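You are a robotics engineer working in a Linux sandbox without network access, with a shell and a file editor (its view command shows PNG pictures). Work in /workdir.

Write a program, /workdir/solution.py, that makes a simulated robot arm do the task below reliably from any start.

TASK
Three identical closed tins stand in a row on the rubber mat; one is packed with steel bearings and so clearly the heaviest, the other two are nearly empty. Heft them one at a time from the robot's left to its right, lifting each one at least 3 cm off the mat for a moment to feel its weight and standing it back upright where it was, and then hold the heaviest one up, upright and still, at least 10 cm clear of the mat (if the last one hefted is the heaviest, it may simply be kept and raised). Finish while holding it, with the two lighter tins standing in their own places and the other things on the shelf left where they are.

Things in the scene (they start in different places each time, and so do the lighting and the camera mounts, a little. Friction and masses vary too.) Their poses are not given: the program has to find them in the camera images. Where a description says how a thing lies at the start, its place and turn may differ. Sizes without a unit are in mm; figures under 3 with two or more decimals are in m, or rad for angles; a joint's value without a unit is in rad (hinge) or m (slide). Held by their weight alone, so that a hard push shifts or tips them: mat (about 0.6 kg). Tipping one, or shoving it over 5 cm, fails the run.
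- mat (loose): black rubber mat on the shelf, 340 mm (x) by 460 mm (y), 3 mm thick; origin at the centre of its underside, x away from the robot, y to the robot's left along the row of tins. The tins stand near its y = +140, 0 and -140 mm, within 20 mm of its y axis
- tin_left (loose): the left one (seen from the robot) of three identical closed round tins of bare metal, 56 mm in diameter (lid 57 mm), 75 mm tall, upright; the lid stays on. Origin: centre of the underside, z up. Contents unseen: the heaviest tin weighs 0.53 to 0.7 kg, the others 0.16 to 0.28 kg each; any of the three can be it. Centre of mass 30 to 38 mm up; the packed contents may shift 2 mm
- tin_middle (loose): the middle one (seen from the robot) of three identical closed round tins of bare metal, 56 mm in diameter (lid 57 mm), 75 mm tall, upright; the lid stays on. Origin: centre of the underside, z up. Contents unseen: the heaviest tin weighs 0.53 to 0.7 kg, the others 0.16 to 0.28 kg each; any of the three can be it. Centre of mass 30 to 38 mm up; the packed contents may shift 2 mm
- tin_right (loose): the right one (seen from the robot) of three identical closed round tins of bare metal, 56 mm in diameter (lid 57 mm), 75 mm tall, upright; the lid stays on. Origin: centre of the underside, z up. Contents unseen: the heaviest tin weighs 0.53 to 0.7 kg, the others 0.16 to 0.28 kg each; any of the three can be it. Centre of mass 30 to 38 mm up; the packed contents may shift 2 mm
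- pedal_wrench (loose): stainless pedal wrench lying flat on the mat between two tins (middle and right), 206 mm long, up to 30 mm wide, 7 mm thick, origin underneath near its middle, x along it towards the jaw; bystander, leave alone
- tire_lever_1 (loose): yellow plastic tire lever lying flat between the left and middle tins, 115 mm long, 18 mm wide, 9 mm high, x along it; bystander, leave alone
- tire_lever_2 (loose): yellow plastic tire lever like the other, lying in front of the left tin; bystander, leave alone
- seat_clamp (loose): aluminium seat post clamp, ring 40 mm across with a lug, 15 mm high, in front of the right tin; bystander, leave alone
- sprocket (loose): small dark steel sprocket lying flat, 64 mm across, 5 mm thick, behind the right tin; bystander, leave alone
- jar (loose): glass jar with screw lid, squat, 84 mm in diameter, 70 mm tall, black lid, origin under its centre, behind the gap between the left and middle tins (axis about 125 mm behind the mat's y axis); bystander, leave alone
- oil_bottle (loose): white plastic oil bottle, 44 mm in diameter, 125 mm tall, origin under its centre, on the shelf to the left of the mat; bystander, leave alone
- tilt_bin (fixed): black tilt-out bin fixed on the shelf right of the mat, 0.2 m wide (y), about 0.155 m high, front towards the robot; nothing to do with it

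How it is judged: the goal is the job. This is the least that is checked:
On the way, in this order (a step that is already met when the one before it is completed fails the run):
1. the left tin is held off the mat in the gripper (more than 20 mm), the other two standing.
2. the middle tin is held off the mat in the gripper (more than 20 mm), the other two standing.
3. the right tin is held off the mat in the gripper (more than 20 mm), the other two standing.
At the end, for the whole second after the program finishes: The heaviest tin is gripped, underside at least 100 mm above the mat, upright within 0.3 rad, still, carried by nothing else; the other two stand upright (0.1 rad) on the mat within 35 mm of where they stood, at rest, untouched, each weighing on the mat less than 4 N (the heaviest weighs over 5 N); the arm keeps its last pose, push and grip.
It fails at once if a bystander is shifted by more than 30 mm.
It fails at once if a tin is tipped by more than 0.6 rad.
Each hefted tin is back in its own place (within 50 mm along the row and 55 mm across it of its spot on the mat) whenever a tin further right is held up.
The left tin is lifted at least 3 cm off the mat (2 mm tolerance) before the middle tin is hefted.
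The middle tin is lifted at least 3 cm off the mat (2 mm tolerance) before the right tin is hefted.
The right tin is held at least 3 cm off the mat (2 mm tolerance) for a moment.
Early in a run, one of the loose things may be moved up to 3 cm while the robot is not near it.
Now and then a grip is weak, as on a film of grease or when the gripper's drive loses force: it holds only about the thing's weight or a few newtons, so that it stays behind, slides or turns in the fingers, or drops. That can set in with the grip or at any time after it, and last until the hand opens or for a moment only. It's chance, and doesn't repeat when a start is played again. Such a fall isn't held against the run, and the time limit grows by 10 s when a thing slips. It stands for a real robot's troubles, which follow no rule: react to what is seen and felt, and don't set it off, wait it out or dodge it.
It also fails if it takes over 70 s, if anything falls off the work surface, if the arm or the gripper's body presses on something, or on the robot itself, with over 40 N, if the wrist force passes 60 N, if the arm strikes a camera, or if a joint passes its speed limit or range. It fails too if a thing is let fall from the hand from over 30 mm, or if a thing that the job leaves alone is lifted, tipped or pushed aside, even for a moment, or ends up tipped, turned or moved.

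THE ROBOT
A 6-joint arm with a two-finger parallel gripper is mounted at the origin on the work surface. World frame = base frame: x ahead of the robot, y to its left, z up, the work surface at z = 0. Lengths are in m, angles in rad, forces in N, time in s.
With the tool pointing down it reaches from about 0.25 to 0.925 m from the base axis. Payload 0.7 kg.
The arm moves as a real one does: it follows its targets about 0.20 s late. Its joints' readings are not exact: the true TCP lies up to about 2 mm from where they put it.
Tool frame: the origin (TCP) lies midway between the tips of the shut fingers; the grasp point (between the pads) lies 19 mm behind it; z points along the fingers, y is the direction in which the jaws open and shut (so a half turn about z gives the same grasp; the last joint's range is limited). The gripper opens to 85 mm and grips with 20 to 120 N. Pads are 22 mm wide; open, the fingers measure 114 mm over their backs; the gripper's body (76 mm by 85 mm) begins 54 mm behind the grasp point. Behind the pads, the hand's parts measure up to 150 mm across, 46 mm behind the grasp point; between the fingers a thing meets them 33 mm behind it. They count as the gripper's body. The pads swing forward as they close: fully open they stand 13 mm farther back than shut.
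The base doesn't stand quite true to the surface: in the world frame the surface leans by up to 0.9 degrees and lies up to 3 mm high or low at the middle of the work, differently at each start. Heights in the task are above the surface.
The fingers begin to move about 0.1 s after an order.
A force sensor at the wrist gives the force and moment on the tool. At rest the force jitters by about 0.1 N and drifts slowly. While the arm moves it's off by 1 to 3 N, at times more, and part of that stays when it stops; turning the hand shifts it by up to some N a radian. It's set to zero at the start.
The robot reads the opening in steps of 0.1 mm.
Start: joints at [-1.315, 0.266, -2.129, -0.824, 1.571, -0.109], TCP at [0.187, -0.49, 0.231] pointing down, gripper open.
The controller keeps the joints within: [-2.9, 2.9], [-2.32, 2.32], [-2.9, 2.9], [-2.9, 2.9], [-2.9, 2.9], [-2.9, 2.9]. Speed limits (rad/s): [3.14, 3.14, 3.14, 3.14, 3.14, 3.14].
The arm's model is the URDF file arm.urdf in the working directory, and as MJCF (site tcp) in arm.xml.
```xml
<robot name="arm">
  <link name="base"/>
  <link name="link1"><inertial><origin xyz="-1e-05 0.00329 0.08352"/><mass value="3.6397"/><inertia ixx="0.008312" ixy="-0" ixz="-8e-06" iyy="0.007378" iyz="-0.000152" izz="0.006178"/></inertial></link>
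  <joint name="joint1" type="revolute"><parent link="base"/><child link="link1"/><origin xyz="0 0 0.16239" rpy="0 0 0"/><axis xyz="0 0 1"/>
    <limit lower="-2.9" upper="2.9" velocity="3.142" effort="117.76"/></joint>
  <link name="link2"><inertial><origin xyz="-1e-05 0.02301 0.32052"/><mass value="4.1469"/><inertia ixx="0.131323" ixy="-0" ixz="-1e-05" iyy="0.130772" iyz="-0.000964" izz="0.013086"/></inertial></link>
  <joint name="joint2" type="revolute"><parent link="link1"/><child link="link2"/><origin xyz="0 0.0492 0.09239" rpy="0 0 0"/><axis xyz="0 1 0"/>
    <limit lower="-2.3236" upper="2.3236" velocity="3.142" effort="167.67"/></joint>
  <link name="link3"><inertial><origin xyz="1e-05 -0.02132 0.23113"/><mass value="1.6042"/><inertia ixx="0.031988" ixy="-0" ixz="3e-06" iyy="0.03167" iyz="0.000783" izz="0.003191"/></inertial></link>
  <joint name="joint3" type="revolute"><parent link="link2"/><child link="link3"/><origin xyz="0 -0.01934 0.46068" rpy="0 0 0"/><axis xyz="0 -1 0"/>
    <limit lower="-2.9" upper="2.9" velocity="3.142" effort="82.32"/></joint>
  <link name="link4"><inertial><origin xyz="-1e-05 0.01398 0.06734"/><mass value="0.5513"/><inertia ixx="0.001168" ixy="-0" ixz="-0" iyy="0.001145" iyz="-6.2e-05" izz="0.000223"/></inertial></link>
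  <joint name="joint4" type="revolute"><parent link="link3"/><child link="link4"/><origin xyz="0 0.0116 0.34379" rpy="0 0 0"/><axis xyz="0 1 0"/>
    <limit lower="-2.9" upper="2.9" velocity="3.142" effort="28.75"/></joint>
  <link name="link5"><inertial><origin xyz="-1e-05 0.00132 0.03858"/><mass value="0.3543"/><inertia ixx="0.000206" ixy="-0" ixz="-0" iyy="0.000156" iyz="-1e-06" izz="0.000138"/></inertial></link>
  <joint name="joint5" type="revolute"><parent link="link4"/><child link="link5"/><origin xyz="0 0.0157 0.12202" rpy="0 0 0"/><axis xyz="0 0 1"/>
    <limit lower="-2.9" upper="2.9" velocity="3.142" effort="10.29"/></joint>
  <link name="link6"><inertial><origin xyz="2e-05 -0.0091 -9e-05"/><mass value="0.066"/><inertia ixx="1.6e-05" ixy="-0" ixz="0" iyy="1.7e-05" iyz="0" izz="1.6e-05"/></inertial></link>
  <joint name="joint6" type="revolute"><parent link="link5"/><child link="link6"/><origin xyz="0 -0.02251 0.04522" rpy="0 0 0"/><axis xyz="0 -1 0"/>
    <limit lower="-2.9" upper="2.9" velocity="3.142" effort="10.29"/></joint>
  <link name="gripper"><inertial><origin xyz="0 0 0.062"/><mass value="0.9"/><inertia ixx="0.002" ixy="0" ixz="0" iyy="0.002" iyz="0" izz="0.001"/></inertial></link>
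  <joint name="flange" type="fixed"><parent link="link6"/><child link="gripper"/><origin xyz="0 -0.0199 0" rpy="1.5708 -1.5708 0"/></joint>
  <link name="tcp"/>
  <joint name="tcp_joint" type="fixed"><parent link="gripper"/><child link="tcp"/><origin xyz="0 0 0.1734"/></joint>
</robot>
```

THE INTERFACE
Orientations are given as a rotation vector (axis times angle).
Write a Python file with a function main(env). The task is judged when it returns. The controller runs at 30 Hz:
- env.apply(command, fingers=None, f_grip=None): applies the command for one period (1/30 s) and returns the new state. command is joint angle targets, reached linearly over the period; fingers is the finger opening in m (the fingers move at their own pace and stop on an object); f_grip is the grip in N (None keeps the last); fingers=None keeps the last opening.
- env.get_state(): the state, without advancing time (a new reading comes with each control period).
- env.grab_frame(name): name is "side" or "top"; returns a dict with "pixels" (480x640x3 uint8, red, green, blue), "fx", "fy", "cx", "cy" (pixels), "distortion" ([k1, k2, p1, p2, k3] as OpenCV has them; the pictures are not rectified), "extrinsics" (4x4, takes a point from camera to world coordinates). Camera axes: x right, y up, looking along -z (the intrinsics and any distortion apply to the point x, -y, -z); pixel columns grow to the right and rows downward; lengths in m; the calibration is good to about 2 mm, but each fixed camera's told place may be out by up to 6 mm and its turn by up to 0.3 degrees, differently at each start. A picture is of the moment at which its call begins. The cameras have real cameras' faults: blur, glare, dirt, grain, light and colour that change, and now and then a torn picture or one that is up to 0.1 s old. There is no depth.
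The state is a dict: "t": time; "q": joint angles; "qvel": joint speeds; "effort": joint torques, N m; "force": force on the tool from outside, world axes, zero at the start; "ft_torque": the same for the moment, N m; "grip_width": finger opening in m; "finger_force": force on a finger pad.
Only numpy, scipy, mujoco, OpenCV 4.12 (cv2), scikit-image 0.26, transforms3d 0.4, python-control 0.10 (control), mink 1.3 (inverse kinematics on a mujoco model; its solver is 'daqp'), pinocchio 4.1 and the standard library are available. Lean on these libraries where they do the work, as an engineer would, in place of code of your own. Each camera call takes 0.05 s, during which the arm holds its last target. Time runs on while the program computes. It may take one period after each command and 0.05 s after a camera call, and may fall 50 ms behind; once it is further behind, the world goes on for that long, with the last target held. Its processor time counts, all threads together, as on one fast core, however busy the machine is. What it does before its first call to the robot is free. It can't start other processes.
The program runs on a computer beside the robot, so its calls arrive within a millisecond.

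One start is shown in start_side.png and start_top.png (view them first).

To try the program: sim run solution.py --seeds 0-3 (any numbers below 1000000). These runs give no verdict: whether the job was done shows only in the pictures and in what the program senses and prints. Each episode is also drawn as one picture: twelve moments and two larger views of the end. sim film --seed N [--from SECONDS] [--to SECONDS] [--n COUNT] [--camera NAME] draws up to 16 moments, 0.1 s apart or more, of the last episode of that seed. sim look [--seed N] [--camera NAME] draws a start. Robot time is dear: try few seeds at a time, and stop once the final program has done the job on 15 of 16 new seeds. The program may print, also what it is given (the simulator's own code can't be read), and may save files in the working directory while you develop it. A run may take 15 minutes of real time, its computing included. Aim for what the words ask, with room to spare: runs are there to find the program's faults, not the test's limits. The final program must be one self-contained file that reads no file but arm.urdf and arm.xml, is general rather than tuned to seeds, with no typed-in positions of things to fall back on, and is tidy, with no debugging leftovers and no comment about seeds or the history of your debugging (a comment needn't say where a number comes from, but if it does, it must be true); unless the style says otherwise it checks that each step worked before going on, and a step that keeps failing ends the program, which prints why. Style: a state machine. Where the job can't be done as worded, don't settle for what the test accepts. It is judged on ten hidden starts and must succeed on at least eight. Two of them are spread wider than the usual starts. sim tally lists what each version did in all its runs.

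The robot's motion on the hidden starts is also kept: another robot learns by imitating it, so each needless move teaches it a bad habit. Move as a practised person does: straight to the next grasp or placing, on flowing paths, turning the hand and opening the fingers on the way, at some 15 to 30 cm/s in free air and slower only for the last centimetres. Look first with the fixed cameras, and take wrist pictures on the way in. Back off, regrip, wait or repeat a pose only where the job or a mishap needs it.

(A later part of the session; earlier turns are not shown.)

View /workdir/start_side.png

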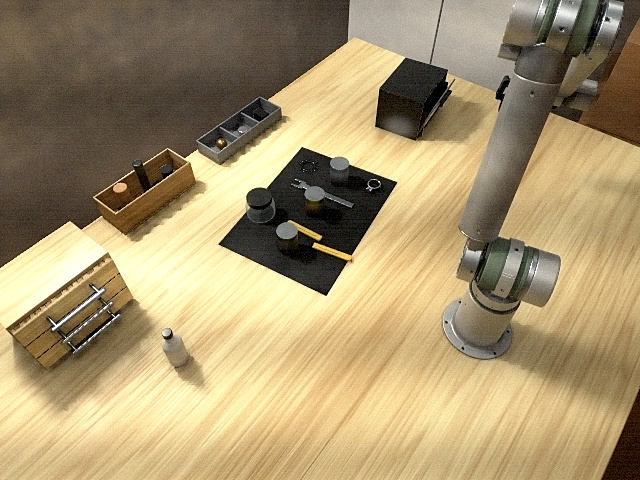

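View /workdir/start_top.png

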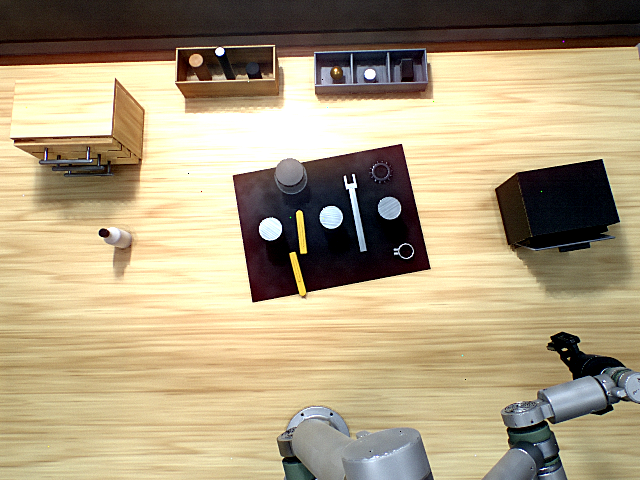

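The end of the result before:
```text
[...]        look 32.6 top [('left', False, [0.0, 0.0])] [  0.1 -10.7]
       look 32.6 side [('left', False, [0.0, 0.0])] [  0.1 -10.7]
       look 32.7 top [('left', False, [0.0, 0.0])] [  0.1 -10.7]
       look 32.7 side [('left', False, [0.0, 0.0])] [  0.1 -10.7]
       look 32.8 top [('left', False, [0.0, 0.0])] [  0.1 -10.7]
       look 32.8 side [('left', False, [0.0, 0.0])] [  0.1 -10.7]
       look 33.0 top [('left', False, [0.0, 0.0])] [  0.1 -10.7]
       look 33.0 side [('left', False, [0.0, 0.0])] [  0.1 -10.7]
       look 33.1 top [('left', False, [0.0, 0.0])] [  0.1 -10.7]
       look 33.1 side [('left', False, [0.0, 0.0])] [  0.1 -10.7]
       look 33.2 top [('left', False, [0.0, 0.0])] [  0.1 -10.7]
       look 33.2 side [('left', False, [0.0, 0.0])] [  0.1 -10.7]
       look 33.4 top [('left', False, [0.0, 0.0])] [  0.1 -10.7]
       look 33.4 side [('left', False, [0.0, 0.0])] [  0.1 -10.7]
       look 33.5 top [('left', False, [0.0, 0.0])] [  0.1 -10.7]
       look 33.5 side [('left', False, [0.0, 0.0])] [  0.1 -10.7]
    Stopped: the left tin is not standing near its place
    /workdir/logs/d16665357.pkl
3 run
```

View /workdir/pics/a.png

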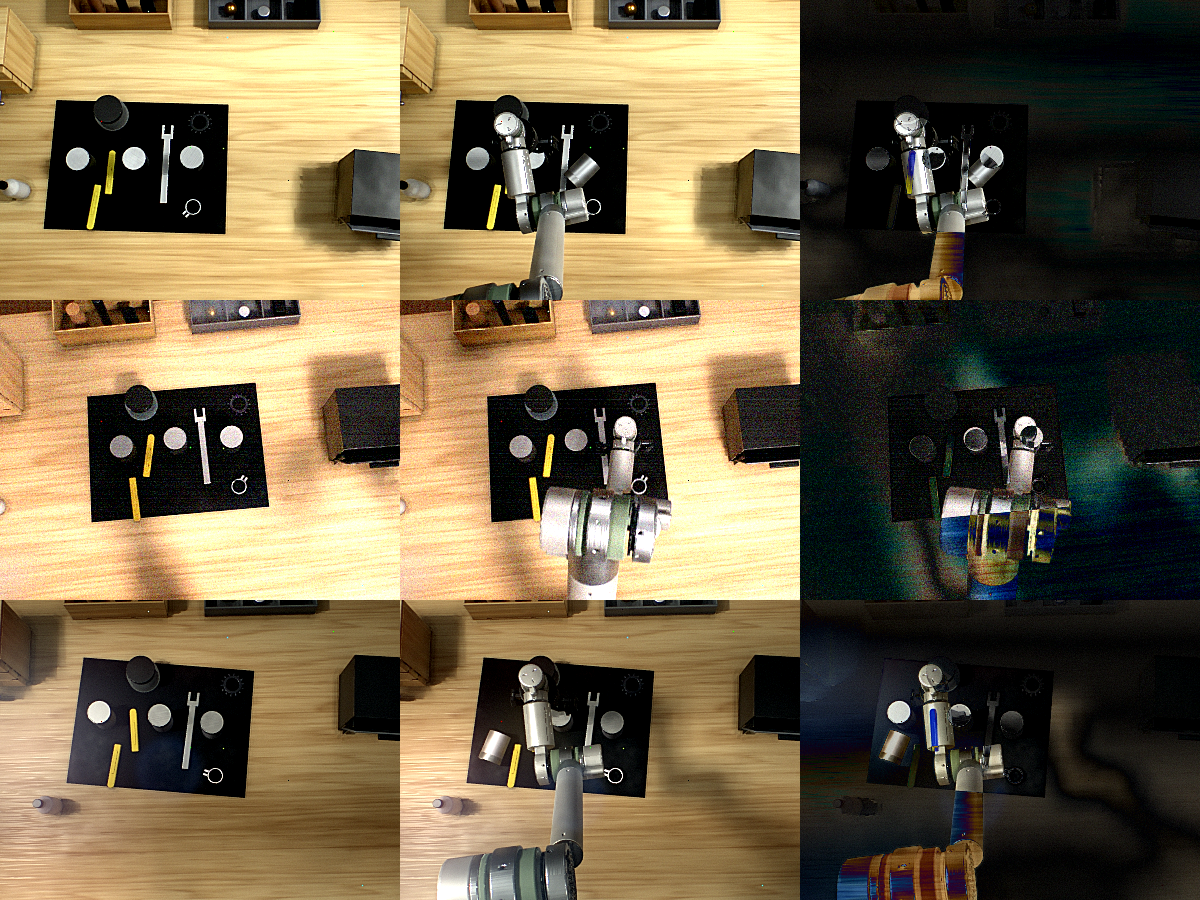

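```bash
cd /workdir; python3 - <<'E'
import pickle,numpy as np
np.set_printoptions(precision=1,suppress=True,linewidth=200)
def sh(f,*rs):
    print(f)
    for l in pickle.load(open(f,'rb'))[0]:
        if any(a<l['t']<b for a,b in rs): print('  %.2f'%l['t'],l['tag'],'%.1f %.1f'%(l['cmd'][2]*1000,l['tcp'][2]*1000),l['force'],l['ft_torque']*1000,'%.1f %.1f'%(l['grip_width']*1000,l['finger_force']))
sh('logs/d16659630.pkl',(25.6,27),(30.7,31.4))
sh('logs/d16658576.pkl',(9.65,10.1),(17.9,18.3))
E
sim film --seed 31 --from 21.2 --to 22.7 --n 16 --camera side | tee /tmp/o; cp $(grep -o '/workdir.*png' /tmp/o) pics/a.png
```

View /workdir/pics/a.png

```text
logs/d16659630.pkl
  25.62 grip 36.0 38.0 [-2.2  1.9 17.6] [390.6 293.3 -53.1] 64.5 19.0
  25.65 grip 36.0 38.0 [-0.1 -1.1 14.6] [-288.7  -39.5  -65. ] 64.5 18.1
  25.68 grip 36.0 38.3 [-3.  -1.1 21.3] [-514.6  435.7  -91.2] 62.9 32.9
  25.72 grip 36.0 38.4 [-2.1 -2.9 18.8] [-863.7  207.3  -80.9] 62.7 33.0
  25.75 grip 36.0 38.4 [-1.7 -3.8 18.1] [-1050.2   145.1   -55.1] 62.6 33.0
  25.78 grip 36.0 38.4 [-1.5 -4.6 17.5] [-1165.9   101.2   -39.7] 62.6 33.0
  25.82 heft 36.1 38.4 [-1.2 -5.  17.3] [-1227.6    79.3   -37.9] 62.6 32.9
  25.85 heft 36.4 38.5 [-1.2 -5.1 17. ] [-1256.3    69.4   -20.8] 62.6 32.9
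  25.88 heft 37.5 38.5 [-1.2 -5.3 17.1] [-1280.6    65.5    -7.3] 62.6 32.9
  25.92 heft 39.3 38.4 [-1.2 -5.4 17. ] [-1298.1    51.4   -10.7] 62.6 32.9
  25.95 heft 42.1 38.4 [-1.2 -5.4 16.9] [-1300.5    44.     -5.8] 62.6 32.9
  25.98 heft 45.9 38.5 [-1.  -5.5 16.4] [-1305.4    14.6    -6.6] 62.6 32.8
  26.02 heft 50.5 38.6 [ 1.1 -6.  10.4] [-1367.2  -328.9   -14.7] 62.5 33.2
  26.05 heft 55.7 38.9 [ 4.8 -7.1  2.8] [-1436.3  -962.6    31.6] 62.2 33.7
  26.08 heft 38.9 39.3 [ 2.7 -1.9 -4.4] [-314.8 -533.2    0.8] 62.0 33.9
  26.12 heft 38.9 40.2 [ 1.3 -0.4 -5.1] [ -53.8 -494.6  -67.6] 59.9 34.1
  26.15 heft 38.9 41.4 [-2.6 -0.1 -4.8] [-43.8 225.2  37.9] 56.9 38.0
  26.18 heft 38.9 41.6 [-0.3  0.5 -4. ] [ 77.9 -14.5   4. ] 56.7 38.0
  26.22 heft 38.9 41.6 [-0.3  0.1 -4.2] [ 18.4 -34.8   2.5] 56.7 38.1
  26.25 heft 38.9 41.3 [-2.8 -0.3 -0.6] [-97.1 371.4 -25.5] 56.7 39.4
  26.28 heft 38.9 41.0 [-5.2  0.5  5.5] [-28.8 821.7 -19.3] 56.7 40.9
  26.32 heft 38.9 40.9 [-7.1  2.1  9.2] [ 299.4 1226.1  -31.3] 56.7 42.0
  26.35 heft 38.9 40.8 [-8.6  2.5 12.6] [ 389.6 1510.8  -40.8] 56.7 42.9
  26.38 heft 38.9 40.7 [-9.4  3.2 14.6] [ 478.7 1666.1  -39.1] 56.7 43.4
  26.42 heft 38.9 40.7 [-10.1   3.5  15.8] [ 543.  1757.1  -38.5] 56.7 43.7
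  26.45 heft 38.9 40.7 [-10.2   3.8  16.1] [ 575.2 1805.5  -35.6] 56.7 43.8
  26.48 heft 39.0 40.7 [-10.5   3.6  16.4] [ 603.7 1834.7  -27.7] 56.7 43.9
  26.52 heft 39.4 40.7 [-10.5   3.8  16.6] [ 613.9 1859.   -34.4] 56.7 44.0
  26.55 heft 40.3 40.7 [-10.6   3.9  16.8] [ 627.8 1865.2  -33.6] 56.7 44.0
  26.58 heft 42.0 40.7 [-10.5   3.9  16.8] [ 620.6 1852.1  -37.8] 56.7 44.0
  26.62 heft 44.7 40.7 [-10.5   3.8  16.7] [ 624.1 1853.6  -39.4] 56.7 44.0
  26.65 heft 48.2 40.7 [-10.7   3.9  16.7] [ 623.7 1863.3  -31. ] 56.7 44.0
  26.68 heft 52.5 40.7 [-10.2   3.9  16.3] [ 606.1 1777.5  -30.8] 56.7 43.9
  26.72 heft 57.5 41.1 [ 5.9 -0.7  4.6] [  164.  -1202.2  -377.6] 54.5 16.3
  26.75 heft 41.1 42.1 [0.6 5.  2.9] [ 851.5 -119.3  177.6] 50.2 37.1
  26.78 feel_down 41.0 42.9 [-0.2 -0.9 -5.3] [-282.9  -56.6   17.9] 49.9 37.9
  26.82 feel_down 42.9 43.8 [-2.3  0.1 -5.3] [ 23.2 201.5   2.5] 49.9 38.1
  26.85 feel_down 42.9 44.0 [ 0.6 -0.3 -5. ] [ -40.9 -273.8   -7.9] 49.9 38.6
  26.88 feel_down 42.9 44.1 [-1.3  0.1 -5.9] [ 7.6 12.4  8. ] 49.9 38.3
  26.92 feel_down 42.9 44.4 [-1.   0.2 -6.1] [-3.6  8.7  6.8] 49.9 38.2
  26.95 feel_down 42.9 44.8 [-0.6  0.  -6.1] [-12.9 -21.6  10.1] 49.9 38.3
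  26.98 feel_down 42.9 44.9 [-0.2 -0.  -6.2] [ -0.7 -33.8   2.6] 49.9 38.3
  30.72 grip 36.0 36.4 [-0.5 -0.1 -0.2] [0.4 4.4 2. ] 66.7 0.0
  30.75 grip 36.0 36.3 [-0.5 -0.1 -0. ] [0.4 5.1 6.6] 64.3 0.0
  30.78 grip 36.0 36.3 [-0.3 -0.1 -0. ] [-0.7  7.8  0.9] 62.0 0.0
  30.82 grip 36.0 36.3 [-1.2  2.7  2.9] [533.4 170.1   4.8] 59.7 1.5
  30.85 grip 36.0 36.4 [-3.6  7.8  8.9] [1678.4  696.1   55.8] 57.4 4.4
  30.88 grip 36.0 36.6 [-8.4 10.7 18.8] [2335.4 1483.2  -11. ] 55.4 19.7
  30.92 grip 36.0 36.8 [-11.   12.   25.7] [2550.9 2016.5   11.6] 54.1 34.7
  30.95 grip 36.0 36.8 [-10.1  11.6  24.5] [2490.7 1826.8   19.1] 54.0 34.7
  30.98 grip 36.0 36.8 [-10.2  11.6  24.3] [2489.9 1851.8    4.5] 54.0 34.7
  31.02 heft 36.1 36.8 [-10.   11.5  24.2] [2496.8 1846.1   12.3] 54.0 34.7
  31.05 heft 36.4 36.8 [-10.1  11.4  24.3] [2490.7 1854.5   14.4] 54.0 34.7
  31.08 heft 37.4 36.8 [-10.1  11.5  24.3] [2490.6 1848.4    9.3] 54.0 34.7
  31.12 heft 39.2 36.8 [-10.1  11.5  24.1] [2492.  1849.8   11. ] 54.0 34.7
  31.15 heft 41.9 36.8 [-10.1  11.6  24.3] [2502.  1851.1    9.1] 54.0 34.7
  31.18 heft 45.5 36.8 [-9.8 11.5 23.4] [2493.7 1820.1   13.2] 54.0 34.7
  31.22 heft 50.0 37.0 [-7.3 10.5 16.7] [2270.5 1341.1    0.1] 53.9 34.9
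  31.25 heft 55.0 37.3 [1.2 6.6 4.4] [1483.7 -230.8  -70.7] 53.6 35.3
  31.28 heft 37.3 37.8 [ 0.7  0.2 -5.3] [ 130.6 -298.1  -35.8] 53.5 35.0
  31.32 feel_down 37.3 38.7 [-1.8 -1.7 -7. ] [-214.4  137.1   13.1] 53.4 34.7
  31.35 feel_down 36.9 40.0 [-1.2  0.7 -5.3] [106.8  66.5  -1.6] 53.4 35.0
  31.38 feel_down 36.2 40.4 [ 0.5 -0.6 -5.5] [-128.2 -149.6    5.1] 53.4 34.8
logs/d16658576.pkl
  9.67 grip 36.0 36.7 [-6.6 -1.6 14.8] [-540.3 1148.7  -60.8] 55.8 41.2
  9.70 grip 36.0 36.7 [-6.4 -1.9 13.7] [-520.8 1028.7  -42.9] 55.8 41.0
  9.73 grip 36.0 36.7 [-5.4 -1.7 13. ] [-461.2  896.4  -40.4] 55.8 40.9
  9.77 heft 36.1 36.7 [-5.4 -1.6 12.5] [-482.   883.2  -40.4] 55.8 40.9
  9.80 heft 36.4 36.7 [-5.3 -1.6 12.5] [-476.8  880.5  -38.3] 55.8 40.9
  9.83 heft 37.4 36.6 [-1.  -0.9  3.1] [-290.6  126.4  -16.3] 55.8 42.5
  9.87 heft 39.2 36.6 [-0.2 -0.9  1.1] [-276.9   -7.    -0.1] 55.8 42.1
  9.90 heft 41.9 36.6 [ 0.1 -1.2 -0.4] [-220.4  -27.     3.3] 56.1 34.5
  9.93 heft 45.5 36.5 [ 0.2 -0.6 -0.2] [-129.7  -39.2    7.7] 56.7 10.8
  9.97 heft 36.5 36.3 [-0.1  0.7  0.4] [ 20.5 -65.6  -8. ] 56.9 5.0
  10.00 heft 36.5 36.2 [-0.8  0.4 -0.5] [ 28.4 -32.6   6.6] 56.9 4.6
  10.03 heft 36.5 36.5 [-0.6  0.3 -0.8] [57.5  6.7  0.6] 56.9 4.2
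  10.07 heft 36.5 36.6 [-0.1  0.4  0.3] [64.8  7.3 -7.6] 56.9 4.1
  17.92 grip 36.0 36.7 [-5.8 -2.6 13.6] [-723.1  984.9  -58.8] 55.8 40.7
  17.95 grip 36.0 36.7 [-5.1 -2.4 13. ] [-675.7  861.1  -55.8] 55.8 40.7
  17.98 heft 36.1 36.7 [-4.8 -2.6 12.7] [-676.6  857.   -59.2] 55.8 40.7
  18.02 heft 36.4 36.7 [-5.  -2.7 12.8] [-671.2  851.6  -54. ] 55.8 40.7
  18.05 heft 37.4 36.7 [-4.9 -2.6 12.6] [-679.9  850.8  -58.2] 55.8 40.7
  18.08 heft 39.2 36.6 [ 0.1 -1.5  0.1] [-293.9  -31.1    0.5] 55.8 42.3
  18.12 heft 41.9 36.6 [-0.1 -1.   0.7] [-247.7  -17.2   -0.4] 55.8 42.4
  18.15 heft 45.5 36.5 [ 0.4 -0.6 -0.6] [-151.3  -19.1   -4.2] 56.6 13.6
  18.18 heft 36.5 36.3 [0.6 0.3 0.1] [ 42.3 -53.7  -4.6] 57.1 3.9
  18.22 heft 36.5 36.2 [-0.2 -0.1 -0.8] [ 32.3 -15.2  -0.4] 57.1 2.3
  18.25 heft 36.5 36.6 [ 0.2 -0.1 -0.3] [54.5  7.3 -4.4] 57.1 2.0
  18.28 heft 36.5 36.7 [ 0.2  0.2 -0. ] [ 66.  -14.4  -4.2] 57.1 2.0
picture: /workdir/pics/part_0_31.png
```

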